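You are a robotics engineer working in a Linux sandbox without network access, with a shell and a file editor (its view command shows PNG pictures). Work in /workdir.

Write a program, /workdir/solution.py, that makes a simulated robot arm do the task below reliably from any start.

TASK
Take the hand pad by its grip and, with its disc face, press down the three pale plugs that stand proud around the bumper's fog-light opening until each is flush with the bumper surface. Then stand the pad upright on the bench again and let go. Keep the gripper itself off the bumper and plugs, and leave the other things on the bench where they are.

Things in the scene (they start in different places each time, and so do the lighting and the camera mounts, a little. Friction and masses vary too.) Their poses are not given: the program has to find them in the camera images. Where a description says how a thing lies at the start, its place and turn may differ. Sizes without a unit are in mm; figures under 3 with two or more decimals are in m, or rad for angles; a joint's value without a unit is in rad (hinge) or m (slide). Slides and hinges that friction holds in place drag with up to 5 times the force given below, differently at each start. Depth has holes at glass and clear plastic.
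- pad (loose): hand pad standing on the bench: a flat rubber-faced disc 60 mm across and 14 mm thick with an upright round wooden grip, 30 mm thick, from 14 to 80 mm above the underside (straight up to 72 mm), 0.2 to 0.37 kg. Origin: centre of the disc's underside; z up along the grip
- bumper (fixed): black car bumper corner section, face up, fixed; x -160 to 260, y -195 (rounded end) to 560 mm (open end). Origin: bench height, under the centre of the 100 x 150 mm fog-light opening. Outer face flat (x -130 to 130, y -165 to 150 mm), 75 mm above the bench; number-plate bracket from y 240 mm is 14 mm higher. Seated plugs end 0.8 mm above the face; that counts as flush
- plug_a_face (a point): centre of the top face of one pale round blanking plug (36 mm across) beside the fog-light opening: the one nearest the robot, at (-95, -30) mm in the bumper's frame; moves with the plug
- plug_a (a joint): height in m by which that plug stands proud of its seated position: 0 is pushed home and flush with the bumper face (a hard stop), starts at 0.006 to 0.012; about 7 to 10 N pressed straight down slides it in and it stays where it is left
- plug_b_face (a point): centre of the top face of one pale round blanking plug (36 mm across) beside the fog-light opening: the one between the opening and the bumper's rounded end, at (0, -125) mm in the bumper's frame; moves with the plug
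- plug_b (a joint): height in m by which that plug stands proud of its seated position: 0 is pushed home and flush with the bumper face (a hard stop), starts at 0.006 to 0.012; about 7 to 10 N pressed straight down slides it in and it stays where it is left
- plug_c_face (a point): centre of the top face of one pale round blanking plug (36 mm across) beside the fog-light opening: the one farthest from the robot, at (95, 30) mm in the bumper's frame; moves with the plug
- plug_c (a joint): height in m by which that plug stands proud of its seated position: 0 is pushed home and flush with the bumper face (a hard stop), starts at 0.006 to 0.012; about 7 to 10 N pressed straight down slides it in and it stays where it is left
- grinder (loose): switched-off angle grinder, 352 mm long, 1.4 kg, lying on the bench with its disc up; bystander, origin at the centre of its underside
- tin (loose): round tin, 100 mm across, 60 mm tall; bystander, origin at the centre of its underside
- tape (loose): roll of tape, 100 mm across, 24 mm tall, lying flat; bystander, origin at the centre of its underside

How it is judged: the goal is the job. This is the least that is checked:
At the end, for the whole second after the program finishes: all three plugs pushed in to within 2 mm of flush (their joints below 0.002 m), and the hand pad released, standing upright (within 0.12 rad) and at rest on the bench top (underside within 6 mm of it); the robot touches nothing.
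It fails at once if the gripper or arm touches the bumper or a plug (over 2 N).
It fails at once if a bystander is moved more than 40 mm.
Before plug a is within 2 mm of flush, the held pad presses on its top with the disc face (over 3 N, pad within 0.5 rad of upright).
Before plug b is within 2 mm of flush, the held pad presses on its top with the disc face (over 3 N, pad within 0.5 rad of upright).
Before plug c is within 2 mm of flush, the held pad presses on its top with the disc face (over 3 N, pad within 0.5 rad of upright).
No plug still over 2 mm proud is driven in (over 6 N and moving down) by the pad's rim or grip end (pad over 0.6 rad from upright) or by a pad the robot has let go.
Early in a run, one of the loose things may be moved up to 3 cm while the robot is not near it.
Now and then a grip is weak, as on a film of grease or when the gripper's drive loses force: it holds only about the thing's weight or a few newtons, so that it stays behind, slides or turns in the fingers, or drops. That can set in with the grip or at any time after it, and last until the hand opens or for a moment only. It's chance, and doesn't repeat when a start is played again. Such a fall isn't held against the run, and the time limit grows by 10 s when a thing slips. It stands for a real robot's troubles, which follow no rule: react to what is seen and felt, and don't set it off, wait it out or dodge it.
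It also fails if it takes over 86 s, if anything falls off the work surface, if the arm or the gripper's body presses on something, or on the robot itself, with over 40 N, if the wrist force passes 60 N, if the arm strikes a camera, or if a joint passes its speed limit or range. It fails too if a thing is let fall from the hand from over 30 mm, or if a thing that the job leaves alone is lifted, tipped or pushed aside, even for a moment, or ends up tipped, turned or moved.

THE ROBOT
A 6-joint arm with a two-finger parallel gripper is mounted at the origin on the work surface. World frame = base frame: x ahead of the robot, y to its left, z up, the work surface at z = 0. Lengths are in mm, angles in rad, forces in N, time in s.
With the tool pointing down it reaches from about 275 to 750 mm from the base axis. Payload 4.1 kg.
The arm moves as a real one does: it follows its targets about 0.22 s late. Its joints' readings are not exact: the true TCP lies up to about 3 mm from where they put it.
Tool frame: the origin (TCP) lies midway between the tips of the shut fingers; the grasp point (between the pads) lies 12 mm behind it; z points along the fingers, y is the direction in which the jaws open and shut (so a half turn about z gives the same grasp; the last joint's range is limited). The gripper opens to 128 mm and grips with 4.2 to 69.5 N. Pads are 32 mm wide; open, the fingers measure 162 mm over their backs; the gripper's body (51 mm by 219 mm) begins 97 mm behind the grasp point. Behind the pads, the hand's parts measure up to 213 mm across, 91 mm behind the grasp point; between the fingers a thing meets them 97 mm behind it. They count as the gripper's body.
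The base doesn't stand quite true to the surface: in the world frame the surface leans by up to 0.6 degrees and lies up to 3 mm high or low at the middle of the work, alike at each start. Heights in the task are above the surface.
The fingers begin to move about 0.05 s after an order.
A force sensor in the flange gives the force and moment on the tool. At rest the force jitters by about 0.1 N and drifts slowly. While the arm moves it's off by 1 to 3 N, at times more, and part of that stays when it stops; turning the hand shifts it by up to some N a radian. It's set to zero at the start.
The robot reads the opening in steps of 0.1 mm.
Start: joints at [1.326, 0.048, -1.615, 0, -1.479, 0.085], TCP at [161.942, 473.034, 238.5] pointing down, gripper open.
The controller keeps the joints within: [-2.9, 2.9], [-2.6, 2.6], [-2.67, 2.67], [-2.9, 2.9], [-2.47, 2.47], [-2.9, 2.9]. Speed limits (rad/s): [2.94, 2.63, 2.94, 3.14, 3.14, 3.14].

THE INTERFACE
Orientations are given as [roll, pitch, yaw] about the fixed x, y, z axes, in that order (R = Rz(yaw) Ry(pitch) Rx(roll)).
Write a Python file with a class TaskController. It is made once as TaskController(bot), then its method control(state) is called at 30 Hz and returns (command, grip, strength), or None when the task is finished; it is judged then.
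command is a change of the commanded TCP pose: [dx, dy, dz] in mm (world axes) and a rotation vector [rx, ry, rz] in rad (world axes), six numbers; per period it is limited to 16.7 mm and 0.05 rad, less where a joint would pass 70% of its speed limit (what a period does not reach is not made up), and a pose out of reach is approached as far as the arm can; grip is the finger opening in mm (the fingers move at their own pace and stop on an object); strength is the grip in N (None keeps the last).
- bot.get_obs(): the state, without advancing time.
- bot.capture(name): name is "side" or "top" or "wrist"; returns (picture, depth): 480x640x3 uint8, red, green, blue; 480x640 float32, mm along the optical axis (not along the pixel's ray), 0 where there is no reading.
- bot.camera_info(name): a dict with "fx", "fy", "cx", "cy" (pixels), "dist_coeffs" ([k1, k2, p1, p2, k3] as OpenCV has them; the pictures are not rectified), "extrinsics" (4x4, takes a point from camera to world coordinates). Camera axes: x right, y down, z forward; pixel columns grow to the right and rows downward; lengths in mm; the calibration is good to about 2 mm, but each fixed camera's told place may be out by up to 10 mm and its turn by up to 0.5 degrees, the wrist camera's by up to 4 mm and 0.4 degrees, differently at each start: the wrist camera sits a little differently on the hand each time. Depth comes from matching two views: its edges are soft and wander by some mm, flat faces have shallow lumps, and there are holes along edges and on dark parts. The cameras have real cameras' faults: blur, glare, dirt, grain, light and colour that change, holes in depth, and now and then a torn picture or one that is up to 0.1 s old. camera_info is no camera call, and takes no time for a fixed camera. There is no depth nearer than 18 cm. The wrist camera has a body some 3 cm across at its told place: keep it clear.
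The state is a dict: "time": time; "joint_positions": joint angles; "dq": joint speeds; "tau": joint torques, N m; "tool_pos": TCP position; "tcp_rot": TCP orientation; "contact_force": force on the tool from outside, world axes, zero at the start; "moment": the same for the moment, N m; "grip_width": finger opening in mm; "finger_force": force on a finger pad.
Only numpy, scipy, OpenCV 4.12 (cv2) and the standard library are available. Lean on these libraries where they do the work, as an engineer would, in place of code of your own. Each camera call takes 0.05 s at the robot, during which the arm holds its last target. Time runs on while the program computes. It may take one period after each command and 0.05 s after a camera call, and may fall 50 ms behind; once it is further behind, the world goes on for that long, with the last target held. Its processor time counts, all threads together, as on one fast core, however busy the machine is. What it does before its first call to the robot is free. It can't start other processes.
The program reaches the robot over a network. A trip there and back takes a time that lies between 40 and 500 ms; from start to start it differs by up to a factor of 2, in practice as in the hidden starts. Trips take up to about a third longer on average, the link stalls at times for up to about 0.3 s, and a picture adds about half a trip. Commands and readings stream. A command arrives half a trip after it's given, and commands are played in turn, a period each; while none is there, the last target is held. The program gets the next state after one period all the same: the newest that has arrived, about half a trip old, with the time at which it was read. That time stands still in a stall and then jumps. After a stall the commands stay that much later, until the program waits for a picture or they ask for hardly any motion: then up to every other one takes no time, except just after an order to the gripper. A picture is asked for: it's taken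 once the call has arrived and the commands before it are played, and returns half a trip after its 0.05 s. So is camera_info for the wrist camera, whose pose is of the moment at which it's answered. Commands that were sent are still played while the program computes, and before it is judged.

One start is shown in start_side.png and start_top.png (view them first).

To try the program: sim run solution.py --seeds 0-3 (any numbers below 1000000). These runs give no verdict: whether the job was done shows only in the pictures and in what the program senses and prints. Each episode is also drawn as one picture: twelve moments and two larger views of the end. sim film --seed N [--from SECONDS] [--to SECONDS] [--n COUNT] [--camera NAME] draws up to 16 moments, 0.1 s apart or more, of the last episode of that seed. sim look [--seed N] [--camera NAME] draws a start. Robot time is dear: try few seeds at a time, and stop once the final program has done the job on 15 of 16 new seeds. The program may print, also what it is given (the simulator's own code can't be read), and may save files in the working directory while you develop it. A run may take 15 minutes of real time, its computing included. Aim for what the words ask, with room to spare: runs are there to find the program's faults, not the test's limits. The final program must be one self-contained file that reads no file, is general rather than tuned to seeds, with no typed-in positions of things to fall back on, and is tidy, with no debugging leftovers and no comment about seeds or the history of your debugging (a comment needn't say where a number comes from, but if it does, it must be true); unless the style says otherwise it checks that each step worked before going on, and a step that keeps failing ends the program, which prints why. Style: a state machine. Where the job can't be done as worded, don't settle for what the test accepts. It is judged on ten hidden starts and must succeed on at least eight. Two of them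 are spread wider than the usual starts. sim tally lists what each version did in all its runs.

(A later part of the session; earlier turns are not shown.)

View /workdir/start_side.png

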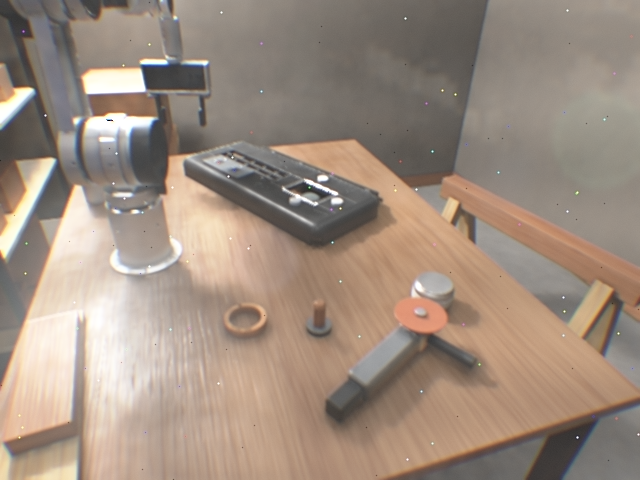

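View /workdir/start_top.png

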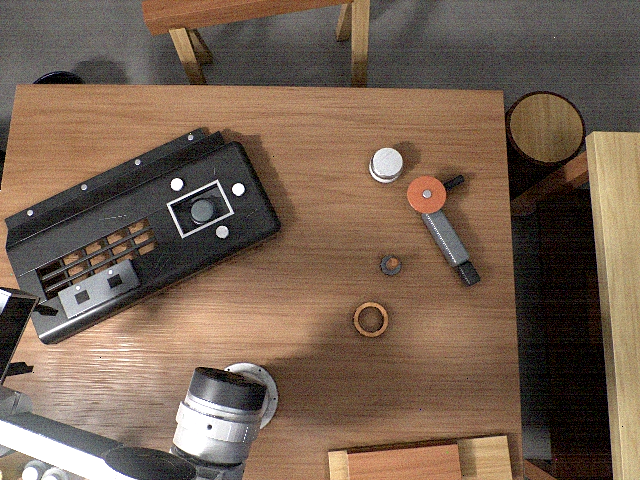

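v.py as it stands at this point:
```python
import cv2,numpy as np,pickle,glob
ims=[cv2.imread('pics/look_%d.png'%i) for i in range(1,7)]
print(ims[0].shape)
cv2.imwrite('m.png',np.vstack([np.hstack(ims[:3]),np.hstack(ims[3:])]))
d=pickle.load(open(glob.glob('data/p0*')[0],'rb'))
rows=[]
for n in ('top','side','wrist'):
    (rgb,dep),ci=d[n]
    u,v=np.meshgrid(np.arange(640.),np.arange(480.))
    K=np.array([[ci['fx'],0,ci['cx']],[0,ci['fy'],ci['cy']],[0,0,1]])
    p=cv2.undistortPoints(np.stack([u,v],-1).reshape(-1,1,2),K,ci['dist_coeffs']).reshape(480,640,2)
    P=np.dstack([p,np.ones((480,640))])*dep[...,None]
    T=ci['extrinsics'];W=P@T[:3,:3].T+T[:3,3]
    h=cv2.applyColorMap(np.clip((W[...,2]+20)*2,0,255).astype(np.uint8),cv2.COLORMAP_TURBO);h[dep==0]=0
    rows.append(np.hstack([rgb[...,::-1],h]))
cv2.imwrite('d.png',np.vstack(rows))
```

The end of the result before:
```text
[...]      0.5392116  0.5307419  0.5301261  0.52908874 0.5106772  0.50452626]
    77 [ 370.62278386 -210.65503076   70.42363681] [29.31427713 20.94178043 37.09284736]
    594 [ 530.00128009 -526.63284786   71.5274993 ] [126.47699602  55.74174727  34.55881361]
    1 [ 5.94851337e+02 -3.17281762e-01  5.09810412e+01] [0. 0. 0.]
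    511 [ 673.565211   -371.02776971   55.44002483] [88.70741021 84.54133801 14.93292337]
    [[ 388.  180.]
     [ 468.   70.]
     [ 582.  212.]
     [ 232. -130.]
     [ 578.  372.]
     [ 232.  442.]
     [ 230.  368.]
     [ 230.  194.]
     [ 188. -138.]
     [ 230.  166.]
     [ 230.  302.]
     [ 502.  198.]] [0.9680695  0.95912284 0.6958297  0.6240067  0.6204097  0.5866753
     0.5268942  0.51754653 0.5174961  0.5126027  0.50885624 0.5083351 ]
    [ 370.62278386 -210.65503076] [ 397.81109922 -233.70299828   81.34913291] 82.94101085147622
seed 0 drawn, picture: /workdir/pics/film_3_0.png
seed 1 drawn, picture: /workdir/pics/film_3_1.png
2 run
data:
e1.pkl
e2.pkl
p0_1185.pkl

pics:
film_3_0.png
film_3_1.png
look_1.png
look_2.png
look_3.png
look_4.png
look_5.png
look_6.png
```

```bash
cd /workdir; cat > v.py <<'E'
import cv2,numpy as np,pickle,sys
exec(open('perc.py').read())
log,views=pickle.load(open(sys.argv[1],'rb'))
ims=[]
for n,tag,a,ci,st in views:
    v=View(*a,ci)
    h=cv2.applyColorMap(np.clip((v.W[...,2]+20)*2,0,255).astype(np.uint8),cv2.COLORMAP_TURBO);h[~v.ok]=0
    ims.append(cv2.resize(np.hstack([v.rgb[...,::-1],h]),None,fx=.6,fy=.6))
ims=[ims[i] for i in (0,1,3,4,5,6,7,8,9,11,13,14)]
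cv2.imwrite('d.png',np.vstack([np.hstack(ims[i:i+2]) for i in range(0,len(ims),2)]))
for f in sys.argv[1:]:
  log,views=pickle.load(open(f,'rb'))
  for i,(tag,p,st) in enumerate(log):
    if (tag.startswith('press1') and i%6==0) or (tag in('close','lift') and i%4==0) or (tag.startswith('press') and i%24==0) or (tag[:2] in ('go','up') and i%20==0): print(tag,'%.2f'%st['time'],'%.2f'%p[2],st['tool_pos'].round(2),st['contact_force'].round(1),st['moment'].round(2),st['grip_width'],round(st['finger_force'],1))
E
python3 v.py data/e1.pkl data/e2.pkl
```

View /workdir/d.png

View /workdir/pics/film_3_1.png

```text
close 11.40 24.00 [ 571.28 -288.01   24.57] [ 3.2 -4.1 -0.1] [-0.14 -0.11 -0.04] 70.03 0.0
close 11.53 24.00 [ 571.27 -288.     24.56] [ 3.2 -4.1 -0.1] [-0.14 -0.12 -0.04] 69.73199999999999 0.0
close 11.67 24.00 [ 571.26 -288.     24.55] [ 3.2 -4.2 -0.2] [-0.15 -0.11 -0.04] 48.723 0.0
close 11.80 24.00 [ 571.27 -288.01   24.55] [ 3.6 -3.3  0.1] [ 0.02 -0.15 -0.04] 29.054999999999996 69.0
close 11.93 24.00 [ 571.27 -288.01   24.55] [ 3.5 -3.7 -0.1] [-0.07 -0.11 -0.05] 28.906 69.0
close 12.07 24.00 [ 571.27 -288.     24.55] [ 3.6 -3.9 -0.1] [-0.07 -0.1  -0.04] 28.906 69.0
close 12.20 24.00 [ 571.27 -288.01   24.55] [ 3.5 -3.7 -0.1] [-0.07 -0.11 -0.05] 28.906 69.0
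close 12.33 24.00 [ 571.27 -288.01   24.55] [ 3.5 -3.6  0. ] [-0.07 -0.1  -0.04] 28.906 69.0
close 12.47 24.00 [ 571.27 -288.     24.55] [ 3.4 -3.6 -0.1] [-0.07 -0.1  -0.04] 28.906 69.0
lift 12.59 26.79 [ 571.27 -288.01   24.54] [ 3.2 -3.4  0.9] [-0.03 -0.08 -0.04] 28.906 69.0
lift 12.73 37.77 [ 571.27 -288.01   24.54] [ 3.1 -3.5  1.1] [-0.04 -0.08 -0.05] 28.906 69.0
lift 12.86 54.57 [ 571.22 -287.98   24.55] [ 4.3 -4.4 -1.8] [-0.22 -0.28 -0.04] 28.906 69.0
lift 13.00 74.44 [ 569.12 -287.09   28.04] [ 3.9 -4.3 -4.3] [-0.12 -0.11 -0.05] 28.906 69.0
lift 13.13 94.65 [ 570.04 -287.48   41.1 ] [ 3.5 -4.3 -3.7] [-0.15 -0.12 -0.04] 28.906 69.0
lift 13.27 112.47 [ 571.66 -288.16   60.18] [ 2.8 -3.4 -4. ] [-0.17 -0.13 -0.05] 28.906 69.0
lift 13.40 125.16 [ 572.12 -288.36   80.1 ] [ 3.5 -3.6 -3.8] [-0.14 -0.09 -0.03] 28.906 69.0
lift 13.53 130.00 [ 572.07 -288.34   97.67] [ 3.  -2.8 -3.7] [-0.12 -0.11 -0.05] 28.906 69.0
lift 13.67 130.00 [ 572.11 -288.36  114.65] [ 4.  -3.5 -2.9] [-0.11 -0.12 -0.04] 28.906 69.0
lift 13.80 130.00 [ 572.16 -288.37  125.16] [ 3.5 -4.7 -2. ] [-0.14 -0.13 -0.05] 28.906 69.0
lift 13.93 130.00 [ 571.54 -288.11  128.68] [ 3.  -3.9 -3. ] [-0.14 -0.1  -0.04] 28.906 69.0
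lift 14.07 130.00 [ 570.68 -287.75  128.89] [ 3.4 -3.3 -3.5] [-0.12 -0.1  -0.04] 28.906 69.0
lift 14.20 130.00 [ 570.73 -287.77  129.32] [ 3.5 -3.6 -3.5] [-0.14 -0.11 -0.05] 28.906 69.0
go1 15.15 130.00 [ 569.42 -275.74  130.01] [ 2.8 -4.8 -3.7] [-0.3  -0.14 -0.05] 28.906 69.0
go1 15.82 126.37 [ 549.06 -133.56  131.74] [ 3.9 -3.6 -3.2] [-0.07 -0.09 -0.04] 28.906 69.0
go1 16.48 116.00 [543.43 -98.29 115.82] [ 4.3 -3.9 -3.6] [-0.13 -0.15 -0.05] 28.906 69.0
press1 17.17 115.73 [544.19 -97.5  116.56] [ 3.7 -4.1 -3.3] [-0.14 -0.13 -0.04] 28.906 69.0
press1 17.37 115.33 [544.21 -97.49 116.55] [ 3.7 -4.1 -3.4] [-0.14 -0.12 -0.04] 28.906 69.0
press1 17.57 114.93 [544.21 -97.56 116.37] [ 3.5 -4.2 -4.1] [-0.17 -0.12 -0.05] 28.906 69.0
press1 17.77 114.53 [544.28 -97.57 116.17] [ 3.1 -4.2 -3.9] [-0.15 -0.1  -0.04] 28.906 69.0
press1 17.97 114.13 [544.28 -97.57 115.77] [ 3.5 -4.  -3.3] [-0.15 -0.12 -0.05] 28.906 69.0
press1 18.17 113.73 [544.15 -97.56 115.05] [ 4.  -3.8 -3.4] [-0.14 -0.13 -0.05] 28.906 69.0
press1 18.37 113.33 [544.16 -97.56 114.63] [ 3.7 -4.5 -3.1] [-0.16 -0.12 -0.05] 28.906 69.0
press1 18.56 112.93 [544.16 -97.56 114.27] [ 3.5 -4.4 -2.7] [-0.15 -0.13 -0.05] 28.906 69.0
press1 18.77 112.53 [544.15 -97.56 113.82] [ 3.5 -4.1 -3.1] [-0.15 -0.12 -0.05] 28.906 69.0
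press1 18.96 112.13 [544.15 -97.56 113.44] [ 4.  -4.4 -3.1] [-0.16 -0.13 -0.06] 28.906 69.0
press1 19.17 111.73 [544.15 -97.56 113.03] [ 4.2 -4.1 -3.1] [-0.14 -0.13 -0.05] 28.906 69.0
press1 19.37 111.33 [544.15 -97.56 112.63] [ 3.5 -4.3 -3.5] [-0.15 -0.12 -0.04] 28.906 69.0
press1 19.57 110.93 [544.15 -97.56 112.23] [ 4.2 -4.  -3. ] [-0.14 -0.13 -0.05] 28.906 69.0
press1 19.77 110.53 [544.15 -97.56 111.83] [ 4.1 -3.7 -2.8] [-0.12 -0.14 -0.05] 28.906 69.0
press1 19.97 110.13 [544.15 -97.56 111.42] [ 4.  -3.9 -2.6] [-0.13 -0.12 -0.05] 28.906 69.0
press1 20.17 109.73 [544.15 -97.56 111.03] [ 3.9 -3.6 -2.6] [-0.12 -0.13 -0.05] 28.906 69.0
press1 20.37 109.33 [544.15 -97.56 110.62] [ 3.7 -4.1 -2.6] [-0.14 -0.12 -0.05] 28.906 69.0
press1 20.57 108.93 [544.15 -97.56 110.23] [ 4.2 -4.  -3. ] [-0.13 -0.15 -0.04] 28.906 69.0
press1 20.77 108.53 [544.15 -97.56 109.82] [ 4.1 -3.7 -2.8] [-0.13 -0.14 -0.05] 28.906 69.0
press1 20.97 108.13 [544.15 -97.56 109.42] [ 4.1 -3.9 -3.1] [-0.13 -0.13 -0.04] 28.906 69.0
press1 21.17 107.73 [544.15 -97.56 109.03] [ 3.9 -3.8 -2.7] [-0.13 -0.12 -0.04] 28.906 69.0
press1 21.36 107.33 [544.15 -97.56 108.64] [ 3.7 -3.6 -2.3] [-0.12 -0.12 -0.04] 28.906 69.0
press1 21.57 106.93 [544.15 -97.56 108.23] [ 4.  -3.2 -3.1] [-0.12 -0.12 -0.03] 28.906 69.0
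press1 21.77 106.53 [544.15 -97.55 107.82] [ 4.2 -3.  -2.9] [-0.12 -0.13 -0.05] 28.906 69.0
press1 21.96 106.13 [544.15 -97.56 107.44] [ 4.  -3.1 -2.9] [-0.11 -0.13 -0.04] 28.906 69.0
press1 22.17 105.73 [544.21 -97.57 107.3 ] [ 2.7 -3.3  1. ] [-0.05  0.07 -0.04] 28.906 69.0
press1 22.36 105.33 [544.31 -97.58 107.27] [ 1.1 -2.6  7.8] [ 0.07  0.46 -0.04] 28.906 69.0
press1 22.57 104.93 [544.32 -97.58 106.98] [ 1.1 -3.   7.9] [ 0.07  0.5  -0.04] 28.906 69.0
press1 22.77 104.53 [544.31 -97.58 106.56] [ 1.1 -3.   7.7] [ 0.07  0.49 -0.04] 28.906 69.0
press1 22.97 104.13 [544.31 -97.58 106.16] [ 0.9 -3.2  7.6] [ 0.08  0.49 -0.04] 28.906 69.0
press1 23.17 103.73 [544.31 -97.58 105.76] [ 1.  -3.2  7.6] [ 0.07  0.49 -0.04] 28.906 69.0
press1 23.37 103.33 [544.31 -97.58 105.36] [ 1.  -2.9  8. ] [ 0.07  0.5  -0.04] 28.906 69.0
press1 23.57 102.93 [544.32 -97.58 104.96] [ 1.2 -3.1  7.8] [ 0.08  0.49 -0.05] 28.906 69.0
press1 23.77 102.53 [544.32 -97.58 104.56] [ 0.8 -3.3  7.9] [ 0.07  0.5  -0.04] 28.906 69.0
press1 23.97 102.13 [544.31 -97.58 104.16] [ 0.8 -3.2  7.4] [ 0.08  0.51 -0.04] 28.906 69.0
press1 24.17 101.73 [544.31 -97.58 103.76] [ 1.1 -3.3  7.4] [ 0.08  0.49 -0.04] 28.906 69.0
press1 24.37 101.33 [544.31 -97.58 103.36] [ 1.3 -3.5  7.7] [ 0.08  0.48 -0.05] 28.906 69.0
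press1 24.56 100.93 [544.31 -97.58 102.97] [ 0.9 -3.2  7.9] [ 0.1   0.5  -0.04] 28.906 69.0
press1 24.77 100.53 [544.31 -97.58 102.56] [ 0.4 -3.1  7.8] [ 0.12  0.51 -0.04] 28.906 69.0
press1 24.97 100.13 [544.31 -97.58 102.16] [ 0.5 -2.9  7.9] [ 0.12  0.5  -0.04] 28.906 69.0
press1 25.17 99.73 [544.32 -97.58 101.76] [ 0.8 -3.   7.5] [ 0.11  0.5  -0.04] 28.906 69.0
press1 25.37 99.33 [544.32 -97.58 101.36] [ 0.7 -3.   7.7] [ 0.12  0.49 -0.04] 28.906 69.0
press1 25.57 98.93 [544.31 -97.58 100.95] [ 0.9 -3.3  7.6] [ 0.12  0.51 -0.04] 28.906 69.0
press1 25.77 98.53 [544.32 -97.58 100.56] [ 0.9 -3.   8.5] [ 0.13  0.5  -0.04] 28.906 69.0
press1 25.97 98.13 [544.34 -97.58 100.49] [-0.5 -2.7 12.6] [ 0.21  0.77 -0.04] 28.906 69.0
press1 26.17 97.73 [544.37 -97.59 100.45] [-1.7 -2.3 17.1] [ 0.31  1.06 -0.03] 28.906 69.0
press1 26.37 97.33 [544.4  -97.59 100.41] [-2.9 -2.2 21. ] [ 0.4   1.34 -0.04] 28.906 69.0
press1 26.57 97.13 [544.43 -97.59 100.37] [-4.3 -1.8 25.2] [ 0.47  1.62 -0.03] 28.906 69.0
press1 26.76 96.93 [544.45 -97.6  100.34] [-5.2 -1.7 27.9] [ 0.54  1.83 -0.03] 28.906 69.0
press1 26.92 96.73 [544.47 -97.59 100.33] [-5.9 -2.2 29.7] [ 0.39  1.98 -0.04] 28.906 69.0
press1 27.17 96.53 [544.48 -97.59 100.31] [-6.6 -2.1 31.8] [ 0.42  2.13 -0.04] 28.906 69.0
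press1 27.37 96.33 [544.49 -97.59 100.3 ] [-6.7 -2.  32.8] [ 0.45  2.21 -0.04] 28.906 69.0
press1 27.57 96.13 [544.51 -97.6  100.27] [-7.6 -1.7 36.6] [ 0.54  2.39 -0.03] 28.906 69.0
press1 27.77 95.93 [544.53 -97.6  100.25] [-8.3 -1.2 38.3] [ 0.59  2.57 -0.04] 28.906 69.0
press1 27.97 95.90 [544.55 -97.6  100.23] [-9.3 -1.3 40.3] [ 0.63  2.72 -0.04] 28.906 69.0
press1 28.17 95.90 [544.56 -97.6  100.22] [-9.5 -0.9 41.9] [ 0.67  2.81 -0.04] 28.906 69.0
press1 28.37 95.90 [544.56 -97.6  100.22] [-9.9 -1.  42. ] [ 0.68  2.84 -0.03] 28.906 69.0
press1 28.57 95.90 [544.56 -97.61 100.22] [-9.7 -1.1 42.1] [ 0.68  2.85 -0.04] 28.906 69.0
up1 28.90 130.00 [544.56 -97.6  100.22] [-9.7 -1.1 42.1] [ 0.68  2.84 -0.03] 28.906 69.0
up1 29.57 130.00 [489.88 -96.68 132.69] [ 1.7 -3.7 -2.9] [-0.11  0.11 -0.05] 28.906 69.0
go0 30.75 130.00 [483.95 -96.1  130.38] [ 2.8 -4.6 -2.9] [-0.27 -0.12 -0.04] 28.906 69.0
go0 31.42 116.00 [475.62  14.2  129.61] [ 3.5 -3.7 -2.6] [-0.02 -0.11 -0.05] 28.906 69.0
press0 32.49 115.67 [474.2   18.42 116.58] [ 3.9 -3.8 -3. ] [-0.13 -0.13 -0.05] 28.906 69.0
press0 33.29 114.07 [474.26  18.44 115.56] [ 3.7 -3.5 -2.6] [-0.12 -0.12 -0.05] 28.906 69.0
press0 34.09 112.47 [474.15  18.5  113.75] [ 3.8 -3.9 -2.7] [-0.14 -0.12 -0.04] 28.906 69.0
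press0 34.89 110.87 [474.15  18.5  112.15] [ 3.9 -3.7 -2.5] [-0.13 -0.14 -0.05] 28.906 69.0
press0 35.69 109.27 [474.15  18.5  110.55] [ 3.9 -4.2 -2.9] [-0.14 -0.12 -0.04] 28.906 69.0
press0 36.49 107.67 [474.15  18.5  108.95] [ 3.4 -4.  -2.8] [-0.13 -0.11 -0.04] 28.906 69.0
press0 37.29 106.07 [474.15  18.5  107.35] [ 3.8 -4.2 -2.5] [-0.14 -0.12 -0.05] 28.906 69.0
press0 38.09 104.47 [474.32  18.51 106.49] [ 0.6 -4.4  9.4] [-0.14  0.58 -0.05] 28.906 69.0
press0 38.89 102.87 [474.32  18.51 104.88] [ 1.1 -4.3  8.9] [-0.11  0.56 -0.05] 28.906 69.0
press0 39.69 101.27 [474.32  18.51 103.28] [ 0.7 -3.2  9.2] [-0.03  0.59 -0.05] 28.906 69.0
press0 40.49 99.67 [474.32  18.52 101.67] [ 0.7 -3.   9. ] [-0.    0.6  -0.05] 28.906 69.0
press0 41.29 98.07 [474.38  18.52 100.66] [-2.3 -2.7 18.3] [ 0.02  1.18 -0.05] 28.906 69.0
press0 42.09 97.10 [474.5   18.52 100.53] [-6.8 -2.6 33. ] [ 0.01  2.23 -0.06] 28.906 69.0
press0 42.88 96.63 [474.57  18.52 100.45] [-9.5 -2.4 42. ] [ 0.1   2.86 -0.08] 28.906 69.0
up0 43.83 130.00 [472.38  18.27 103.69] [ 3.8 -3.8 -5.4] [-0.13 -0.08 -0.04] 28.906 69.0
up0 44.49 130.00 [418.15  18.79 132.91] [ 4.4 -3.8 -3.5] [-0.14 -0.13 -0.05] 28.906 69.0
go2 45.57 130.00 [423.67  19.49 131.47] [ 2.  -5.  -2.9] [-0.13  0.01 -0.04] 28.906 69.0
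go2 46.23 130.00 [558.28  26.77 130.38] [ 3.4 -4.2 -2.3] [-0.13 -0.11 -0.04] 28.906 69.0
go2 46.90 116.00 [672.03  32.81 126.71] [ 4.7 -3.4 -2.6] [-0.11 -0.26 -0.04] 28.906 69.0
press2 48.51 114.67 [674.49  32.53 116.25] [ 3.5 -4.3 -2.6] [-0.14 -0.12 -0.04] 28.906 69.0
press2 49.31 113.07 [674.16  32.5  114.36] [ 3.6 -3.4 -2.2] [-0.12 -0.12 -0.04] 28.906 69.0
press2 50.11 111.47 [674.15  32.5  112.75] [ 4.3 -4.1 -2.7] [-0.14 -0.14 -0.05] 28.906 69.0
press2 50.91 109.87 [674.15  32.5  111.15] [ 3.8 -3.9 -2.9] [-0.13 -0.13 -0.05] 28.906 69.0
press2 51.71 108.27 [674.32  32.5  110.56] [ 0.8 -4.   7.7] [-0.13  0.56 -0.05] 28.906 69.0
press2 52.51 106.67 [674.32  32.51 108.96] [ 0.6 -4.7  7.4] [-0.11  0.57 -0.05] 28.906 69.0
press2 53.31 105.07 [674.32  32.51 107.36] [ 1.2 -3.8  8.1] [-0.06  0.55 -0.05] 28.906 69.0
press2 54.11 103.47 [674.32  32.51 105.76] [ 0.9 -4.   8.3] [-0.04  0.56 -0.05] 28.906 69.0
press2 54.91 101.87 [674.32  32.51 104.16] [ 0.5 -3.1  8.1] [ 0.    0.57 -0.04] 28.906 69.0
press2 55.71 100.27 [674.32  32.51 102.56] [ 0.6 -3.6  8.1] [ 0.01  0.57 -0.05] 28.906 69.0
press2 56.51 98.67 [674.32  32.52 100.96] [ 0.9 -3.9  8.1] [ 0.02  0.57 -0.05] 28.906 69.0
press2 57.31 97.07 [674.42  32.52 100.59] [-3.1 -3.6 20. ] [ 0.04  1.4  -0.05] 28.906 69.0
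press2 58.11 96.17 [674.51  32.52 100.5 ] [-6.2 -3.2 29.7] [ 0.04  2.12 -0.06] 28.906 69.0
press2 58.91 95.37 [674.56  32.51 100.44] [-8.2 -2.5 35.9] [ 0.16  2.59 -0.05] 28.906 69.0
press2 59.71 95.00 [674.62  32.51 100.38] [-10.2  -2.   41.4] [ 0.27  3.   -0.05] 28.906 69.0
up2 60.64 130.00 [672.12  32.23 114.18] [ 4.  -4.  -3.3] [-0.16 -0.11 -0.05] 28.906 69.0
up2 61.31 130.00 [616.75  32.31 130.63] [ 4.2 -3.3 -2.5] [-0.11 -0.15 -0.05] 28.906 69.0
close 12.05 24.00 [ 397.98 -233.26   24.57] [-3.6 -0.4 -0.1] [-0.01  0.01 -0.01] 70.03 0.0
close 12.18 24.00 [ 397.97 -233.26   24.56] [-3.5 -0.4 -0.2] [-0.01  0.02 -0.02] 70.03 0.0
close 12.32 24.00 [ 397.97 -233.26   24.56] [-3.5 -0.3 -0.1] [-0.01  0.02 -0.03] 68.53999999999999 0.0
close 12.45 24.00 [ 397.97 -233.25   24.56] [-3.4 -0.4  0. ] [ 0.    0.02 -0.03] 45.296 0.0
close 12.57 24.00 [ 398.09 -233.27   24.56] [-4.7  0.3  3.2] [ 0.06  0.24 -0.  ] 29.054999999999996 69.0
close 12.72 24.00 [ 398.09 -233.26   24.56] [-4.8  0.2  3.1] [ 0.04  0.26 -0.02] 28.906 69.0
close 12.84 24.00 [ 398.1  -233.27   24.56] [-4.7  0.3  2.9] [ 0.04  0.26 -0.02] 28.906 69.0
close 12.97 24.00 [ 398.09 -233.27   24.56] [-4.6  0.1  3. ] [ 0.04  0.26 -0.01] 28.906 69.0
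close 13.11 24.00 [ 398.1  -233.26   24.56] [-4.8  0.3  3.1] [ 0.04  0.26 -0.02] 28.906 69.0
lift 13.25 25.27 [ 398.09 -233.27   24.56] [-4.8  0.2  3.1] [ 0.04  0.25 -0.01] 28.906 69.0
lift 13.38 34.38 [ 398.09 -233.27   24.56] [-4.8  0.4  3.2] [ 0.04  0.26 -0.02] 28.906 69.0
lift 13.51 49.97 [ 398.09 -233.26   24.56] [-4.8  0.3  3.3] [ 0.03  0.26 -0.02] 28.906 69.0
lift 13.65 69.33 [ 397.45 -232.95   24.7 ] [-2.8 -0.  -4.3] [-0.02  0.   -0.02] 28.906 69.0
lift 13.78 89.71 [ 395.51 -232.04   29.59] [-3.9 -0.2 -5.1] [ 0.01  0.07 -0.02] 28.906 69.0
lift 13.92 108.38 [ 396.98 -232.73   43.65] [-3.9  0.2 -4.4] [-0.    0.05 -0.01] 28.906 69.0
lift 14.04 122.62 [ 398.55 -233.46   61.42] [-3.  -0.5 -3.1] [-0.01  0.03 -0.02] 28.906 69.0
lift 14.18 129.68 [ 399.1  -233.72   82.49] [-1.2 -0.5 -2.7] [ 0.    0.05 -0.02] 28.906 69.0
lift 14.32 130.00 [ 399.38 -233.85  101.61] [-3.8  0.7 -3.4] [ 0.    0.04 -0.01] 28.906 69.0
lift 14.44 130.00 [ 399.5  -233.9   116.41] [-4.2  0.9 -4.4] [-0.    0.05 -0.01] 28.906 69.0
lift 14.58 130.00 [ 399.14 -233.73  126.25] [-3.6  1.  -3.4] [-0.    0.03 -0.  ] 28.906 69.0
lift 14.71 130.00 [ 398.18 -233.29  128.66] [-3.3  0.5 -3.5] [-0.01  0.04 -0.01] 28.906 69.0
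lift 14.85 130.00 [ 397.28 -232.86  128.9 ] [-3.5  0.5 -3.6] [-0.    0.04 -0.01] 28.906 69.0
go1 15.74 130.00 [ 397.96 -233.18  130.48] [-3.8 -0.2 -4. ] [-0.    0.03 -0.03] 28.906 69.0
go1 16.41 130.00 [ 408.55 -188.54  130.68] [-3.1 -0.5 -4. ] [-0.06  0.04 -0.01] 28.906 69.0
go1 17.07 130.00 [442.5  -40.01 131.19] [-4.  -0.2 -4.5] [ 0.01  0.04 -0.01] 28.906 69.0
go1 17.74 116.00 [466.75  65.69 130.44] [-3.8  2.1 -3.3] [ 0.08  0.03 -0.01] 28.906 69.0
press1 19.03 115.67 [468.2   70.46 116.64] [-3.9 -0.7 -3. ] [-0.01  0.02 -0.03] 28.906 69.0
press1 19.23 115.27 [468.21  70.47 116.65] [-3.7 -0.6 -3.3] [-0.01  0.03 -0.03] 28.906 69.0
press1 19.43 114.87 [468.36  70.5  116.5 ] [-3.6 -0.5 -3.3] [-0.    0.02 -0.03] 28.906 69.0
press1 19.63 114.47 [468.55  70.55 116.23] [-3.7 -0.6 -3.5] [-0.    0.03 -0.03] 28.906 69.0
press1 19.83 114.07 [468.38  70.51 115.71] [-3.7 -0.7 -3.6] [-0.01  0.03 -0.03] 28.906 69.0
press1 20.03 113.67 [468.2   70.46 115.15] [-3.9 -0.5 -3.4] [-0.    0.04 -0.03] 28.906 69.0
press1 20.23 113.27 [468.2   70.46 114.75] [-3.8 -0.1 -3.7] [ 0.    0.04 -0.03] 28.906 69.0
press1 20.43 112.87 [468.17  70.46 114.33] [-3.6 -0.  -4.1] [-0.    0.05 -0.01] 28.906 69.0
press1 20.62 112.47 [468.17  70.46 113.95] [-3.6 -0.8 -3.6] [-0.01  0.03 -0.03] 28.906 69.0
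press1 20.83 112.07 [468.16  70.46 113.53] [-3.8 -0.9 -3.1] [-0.    0.03 -0.03] 28.906 69.0
press1 21.02 111.67 [468.16  70.46 113.14] [-3.5 -0.5 -3.2] [-0.    0.03 -0.03] 28.906 69.0
press1 21.23 111.27 [468.16  70.46 112.73] [-3.5 -0.5 -3.5] [-0.    0.02 -0.03] 28.906 69.0
press1 21.43 110.87 [468.16  70.46 112.32] [-3.6 -0.3 -3. ] [-0.01  0.02 -0.02] 28.906 69.0
press1 21.63 110.47 [468.16  70.46 111.93] [-3.3 -0.3 -2.9] [-0.01  0.02 -0.01] 28.906 69.0
press1 21.82 110.07 [468.16  70.45 111.54] [-3.4  0.2 -2.8] [ 0.    0.03 -0.01] 28.906 69.0
press1 22.03 109.67 [468.16  70.46 111.13] [-3.7  0.1 -3.5] [-0.01  0.03 -0.01] 28.906 69.0
press1 22.23 109.27 [468.16  70.46 110.72] [-3.4 -0.  -3.2] [ 0.    0.03 -0.02] 28.906 69.0
press1 22.43 108.87 [468.16  70.46 110.33] [-3.6 -0.  -3. ] [-0.    0.02 -0.02] 28.906 69.0
press1 22.62 108.47 [468.16  70.45 109.94] [-4.   0.1 -2.8] [-0.    0.02 -0.01] 28.906 69.0
press1 22.83 108.07 [468.16  70.45 109.53] [-3.4  0.3 -2.8] [-0.01  0.02 -0.02] 28.906 69.0
press1 23.03 107.67 [468.16  70.46 109.13] [-3.7  0.7 -2.8] [-0.    0.01 -0.01] 28.906 69.0
press1 23.23 107.27 [468.16  70.46 108.73] [-3.3  0.6 -2.7] [-0.    0.02 -0.01] 28.906 69.0
press1 23.43 106.87 [468.18  70.45 108.46] [-4.2  0.3  1.5] [-0.03  0.16 -0.01] 28.906 69.0
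press1 23.63 106.47 [468.24  70.46 108.43] [-6.5 -0.3  7.9] [-0.16  0.65 -0.02] 28.906 69.0
press1 23.83 106.07 [468.26  70.46 108.24] [-6.6 -0.8  9.1] [-0.2   0.76 -0.02] 28.906 69.0
press1 24.03 105.67 [468.26  70.46 107.82] [-6.5 -0.3  8.7] [-0.19  0.76 -0.01] 28.906 69.0
press1 24.23 105.27 [468.26  70.46 107.42] [-7.  -0.4  8.8] [-0.18  0.76 -0.02] 28.906 69.0
press1 24.43 104.87 [468.26  70.46 107.02] [-7.3 -0.3  8.6] [-0.17  0.76 -0.01] 28.906 69.0
press1 24.63 104.47 [468.26  70.46 106.62] [-6.9 -0.2  8.6] [-0.16  0.77 -0.02] 28.906 69.0
press1 24.83 104.07 [468.26  70.46 106.22] [-7.1 -0.1  8.6] [-0.15  0.77 -0.02] 28.906 69.0
press1 25.03 103.67 [468.26  70.47 105.81] [-6.6 -0.3  8.6] [-0.14  0.78 -0.02] 28.906 69.0
press1 25.23 103.27 [468.26  70.46 105.41] [-6.8 -0.   8.9] [-0.13  0.77 -0.02] 28.906 69.0
press1 25.43 102.87 [468.26  70.47 105.01] [-6.7 -0.1  9.1] [-0.12  0.77 -0.01] 28.906 69.0
press1 25.62 102.47 [468.26  70.47 104.63] [-6.6 -0.2  8.5] [-0.11  0.78 -0.02] 28.906 69.0
press1 25.83 102.07 [468.26  70.47 104.21] [-6.6  0.1  8.9] [-0.1   0.77  0.01] 28.906 69.0
press1 26.02 101.67 [468.26  70.47 103.83] [-6.5 -0.   8.5] [-0.1   0.77 -0.01] 28.906 69.0
press1 26.23 101.27 [468.26  70.47 103.41] [-6.5 -0.2  8.3] [-0.08  0.79 -0.01] 28.906 69.0
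press1 26.43 100.87 [468.26  70.47 103.01] [-6.7 -0.4  8.2] [-0.08  0.79 -0.02] 28.906 69.0
press1 26.63 100.47 [468.26  70.47 102.61] [-6.9 -0.2  8.4] [-0.07  0.79 -0.03] 28.906 69.0
press1 26.82 100.07 [468.26  70.47 102.23] [-7.  -0.4  8.6] [-0.07  0.79 -0.02] 28.906 69.0
press1 27.03 99.67 [468.26  70.47 101.81] [-7.   0.   8.5] [-0.05  0.79 -0.01] 28.906 69.0
press1 27.23 99.27 [468.26  70.47 101.41] [-6.7 -0.5  8.3] [-0.04  0.8  -0.02] 28.906 69.0
press1 27.43 98.87 [468.27  70.47 101.01] [-7.1 -0.1  8.1] [-0.03  0.8  -0.02] 28.906 69.0
press1 27.63 98.47 [468.28  70.47 100.71] [-7.8 -0.1 12.3] [-0.01  0.93 -0.02] 28.906 69.0
press1 27.83 98.07 [468.32  70.48 100.68] [-9.  -0.4 15.6] [-0.12  1.23 -0.03] 28.906 69.0
press1 28.03 97.67 [468.36  70.48 100.63] [-10.3  -0.7  20.2] [-0.2   1.54 -0.03] 28.906 69.0
press1 28.23 97.43 [468.4   70.49 100.59] [-11.6  -0.9  24.7] [-0.26  1.84 -0.03] 28.906 69.0
press1 28.43 97.23 [468.44  70.49 100.55] [-13.1  -1.3  29.2] [-0.3   2.14 -0.03] 28.906 69.0
press1 28.62 97.03 [468.47  70.5  100.52] [-13.8  -1.4  32. ] [-0.34  2.33 -0.04] 28.906 69.0
press1 28.82 96.83 [468.49  70.5  100.5 ] [-14.5  -1.4  34.5] [-0.37  2.5  -0.04] 28.906 69.0
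press1 29.03 96.63 [468.51  70.5  100.48] [-15.2  -1.4  37.1] [-0.39  2.65 -0.04] 28.906 69.0
press1 29.23 96.47 [468.53  70.5  100.46] [-15.8  -1.6  39.1] [-0.41  2.81 -0.04] 28.906 69.0
press1 29.43 96.47 [468.55  70.51 100.43] [-16.5  -1.4  41.4] [-0.44  2.96 -0.03] 28.906 69.0
press1 29.63 96.47 [468.57  70.51 100.42] [-17.   -1.7  43.4] [-0.46  3.09 -0.04] 28.906 69.0
press1 29.83 96.47 [468.58  70.51 100.42] [-17.5  -1.1  43.5] [-0.36  3.14 -0.04] 28.906 69.0
press1 30.02 96.47 [468.58  70.51 100.42] [-17.5  -1.3  43.6] [-0.36  3.14 -0.03] 28.906 69.0
up1 30.37 130.00 [468.58  70.51 100.41] [-17.4  -1.2  43.6] [-0.36  3.14 -0.03] 28.906 69.0
up1 31.03 130.00 [416.    70.75 132.24] [-5.7 -0.1 -4.3] [-0.02  0.3  -0.02] 28.906 69.0
go0 32.32 130.00 [407.93  71.72 130.48] [-3.9 -0.6 -3.7] [-0.12  0.02 -0.02] 28.906 69.0
go0 32.98 116.00 [389.15 175.69 129.37] [-4.4  1.  -1.6] [ 0.14  0.05 -0.03] 28.906 69.0
press0 34.27 115.53 [388.13 180.51 116.52] [-3.9  0.  -3.3] [ 0.    0.03 -0.02] 28.906 69.0
press0 35.08 113.93 [388.22 180.55 115.46] [-3.9 -0.  -3.3] [-0.    0.03 -0.02] 28.906 69.0
press0 35.87 112.33 [388.17 180.46 113.81] [-4.2  0.5 -2.8] [-0.    0.03 -0.01] 28.906 69.0
press0 36.67 110.73 [388.17 180.46 112.19] [-3.8 -0.1 -3.1] [ 0.    0.03 -0.01] 28.906 69.0
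press0 37.48 109.13 [388.26 180.49 111.25] [-6.2 -2.3  8.7] [-0.5   0.61 -0.04] 28.906 69.0
press0 38.27 107.53 [388.26 180.49 109.63] [-5.4 -1.6  8.5] [-0.45  0.63 -0.02] 28.906 69.0
press0 39.07 105.93 [388.26 180.5  108.05] [-6.  -1.5  8.8] [-0.42  0.64 -0.02] 28.906 69.0
press0 39.87 104.33 [388.26 180.5  106.44] [-7.  -1.3  8.8] [-0.38  0.67 -0.03] 28.906 69.0
press0 40.67 102.73 [388.27 180.5  104.83] [-6.8 -1.1  8.9] [-0.34  0.68 -0.02] 28.906 69.0
press0 41.47 101.13 [388.27 180.51 103.24] [-7.2 -0.9  9.6] [-0.3   0.69 -0.02] 28.906 69.0
press0 42.27 99.53 [388.27 180.51 101.62] [-6.8 -0.9  9.4] [-0.26  0.72 -0.03] 28.906 69.0
press0 43.08 98.00 [388.39 180.54 100.96] [-11.2  -2.   22.9] [-0.58  1.61 -0.05] 28.906 69.0
press0 43.87 97.20 [388.52 180.57 100.82] [-15.2  -3.   36.8] [-0.88  2.53 -0.07] 29.054999999999996 69.0
press0 44.67 97.10 [388.58 180.58 100.76] [-17.1  -3.5  43.2] [-1.01  2.97 -0.07] 29.054999999999996 69.0
up0 44.93 113.55 [388.58 180.59 100.76] [-17.2  -3.5  43.2] [-1.01  2.98 -0.07] 29.054999999999996 69.0
up0 45.60 130.00 [373.16 182.43 130.35] [-0.3 -0.7 -2. ] [ 0.04 -0.17 -0.01] 28.906 69.0
go2 46.89 130.00 [328.13 180.5  130.48] [-3.2  0.  -3.3] [ 0.    0.03 -0.01] 28.906 69.0
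go2 47.56 130.00 [379.99 187.35 131.  ] [-2.1  0.2 -3.4] [-0.    0.09 -0.01] 28.906 69.0
go2 48.23 128.96 [532.8  206.59 129.32] [-2.1  0.2 -4.6] [ 0.01 -0.02 -0.01] 28.906 69.0
go2 48.89 116.00 [580.44 212.13 118.36] [-3.6 -0.2 -3.1] [-0.01  0.04 -0.02] 28.906 69.0
press2 49.91 115.53 [582.14 212.51 116.54] [-3.5 -0.5 -2.9] [-0.01  0.02 -0.01] 28.906 69.0
press2 50.72 113.93 [582.24 212.56 115.49] [-3.8 -0.3 -2.3] [-0.01  0.02 -0.02] 28.906 69.0
press2 51.52 112.33 [582.14 212.52 113.78] [-3.8  0.  -2.9] [-0.01  0.03 -0.02] 28.906 69.0
press2 52.32 110.73 [582.14 212.51 112.18] [-3.5 -0.1 -3.1] [-0.    0.02 -0.02] 28.906 69.0
press2 53.12 109.13 [582.14 212.51 110.58] [-3.8  0.4 -3. ] [ 0.    0.02 -0.02] 28.906 69.0
press2 53.92 107.53 [582.34 212.49 109.91] [-7.4 -0.3  9. ] [-0.08  0.76 -0.03] 28.906 69.0
press2 54.72 105.93 [582.34 212.5  108.29] [-7.  -0.1  8.5] [-0.02  0.77 -0.03] 28.906 69.0
press2 55.52 104.33 [582.34 212.5  106.68] [-6.9  0.8  8.4] [ 0.01  0.79 -0.02] 28.906 69.0
press2 56.32 102.73 [582.34 212.5  105.08] [-7.1  1.3  8.6] [ 0.05  0.79 -0.01] 28.906 69.0
press2 57.12 101.13 [582.35 212.51 103.48] [-7.2  0.8  8.4] [ 0.08  0.81 -0.02] 28.906 69.0
press2 57.91 99.53 [582.35 212.51 101.9 ] [-7.   1.6  8.9] [ 0.12  0.81 -0.01] 28.906 69.0
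press2 58.72 97.93 [582.4  212.53 101.  ] [-9.2  0.5 16.3] [-0.1   1.29 -0.02] 28.906 69.0
press2 59.52 96.80 [582.52 212.54 100.87] [-14.    0.5  29.4] [-0.14  2.32 -0.04] 28.906 69.0
press2 60.31 96.00 [582.58 212.55 100.8 ] [-16.7  -0.1  36. ] [-0.25  2.85 -0.04] 28.906 69.0
press2 61.12 95.63 [582.64 212.56 100.74] [-19.2  -0.1  42.8] [-0.23  3.37 -0.06] 28.906 69.0
up2 62.18 130.00 [580.95 212.2  120.89] [-1.4 -0.1 -2.4] [-0.01 -0.2  -0.02] 28.906 69.0
```

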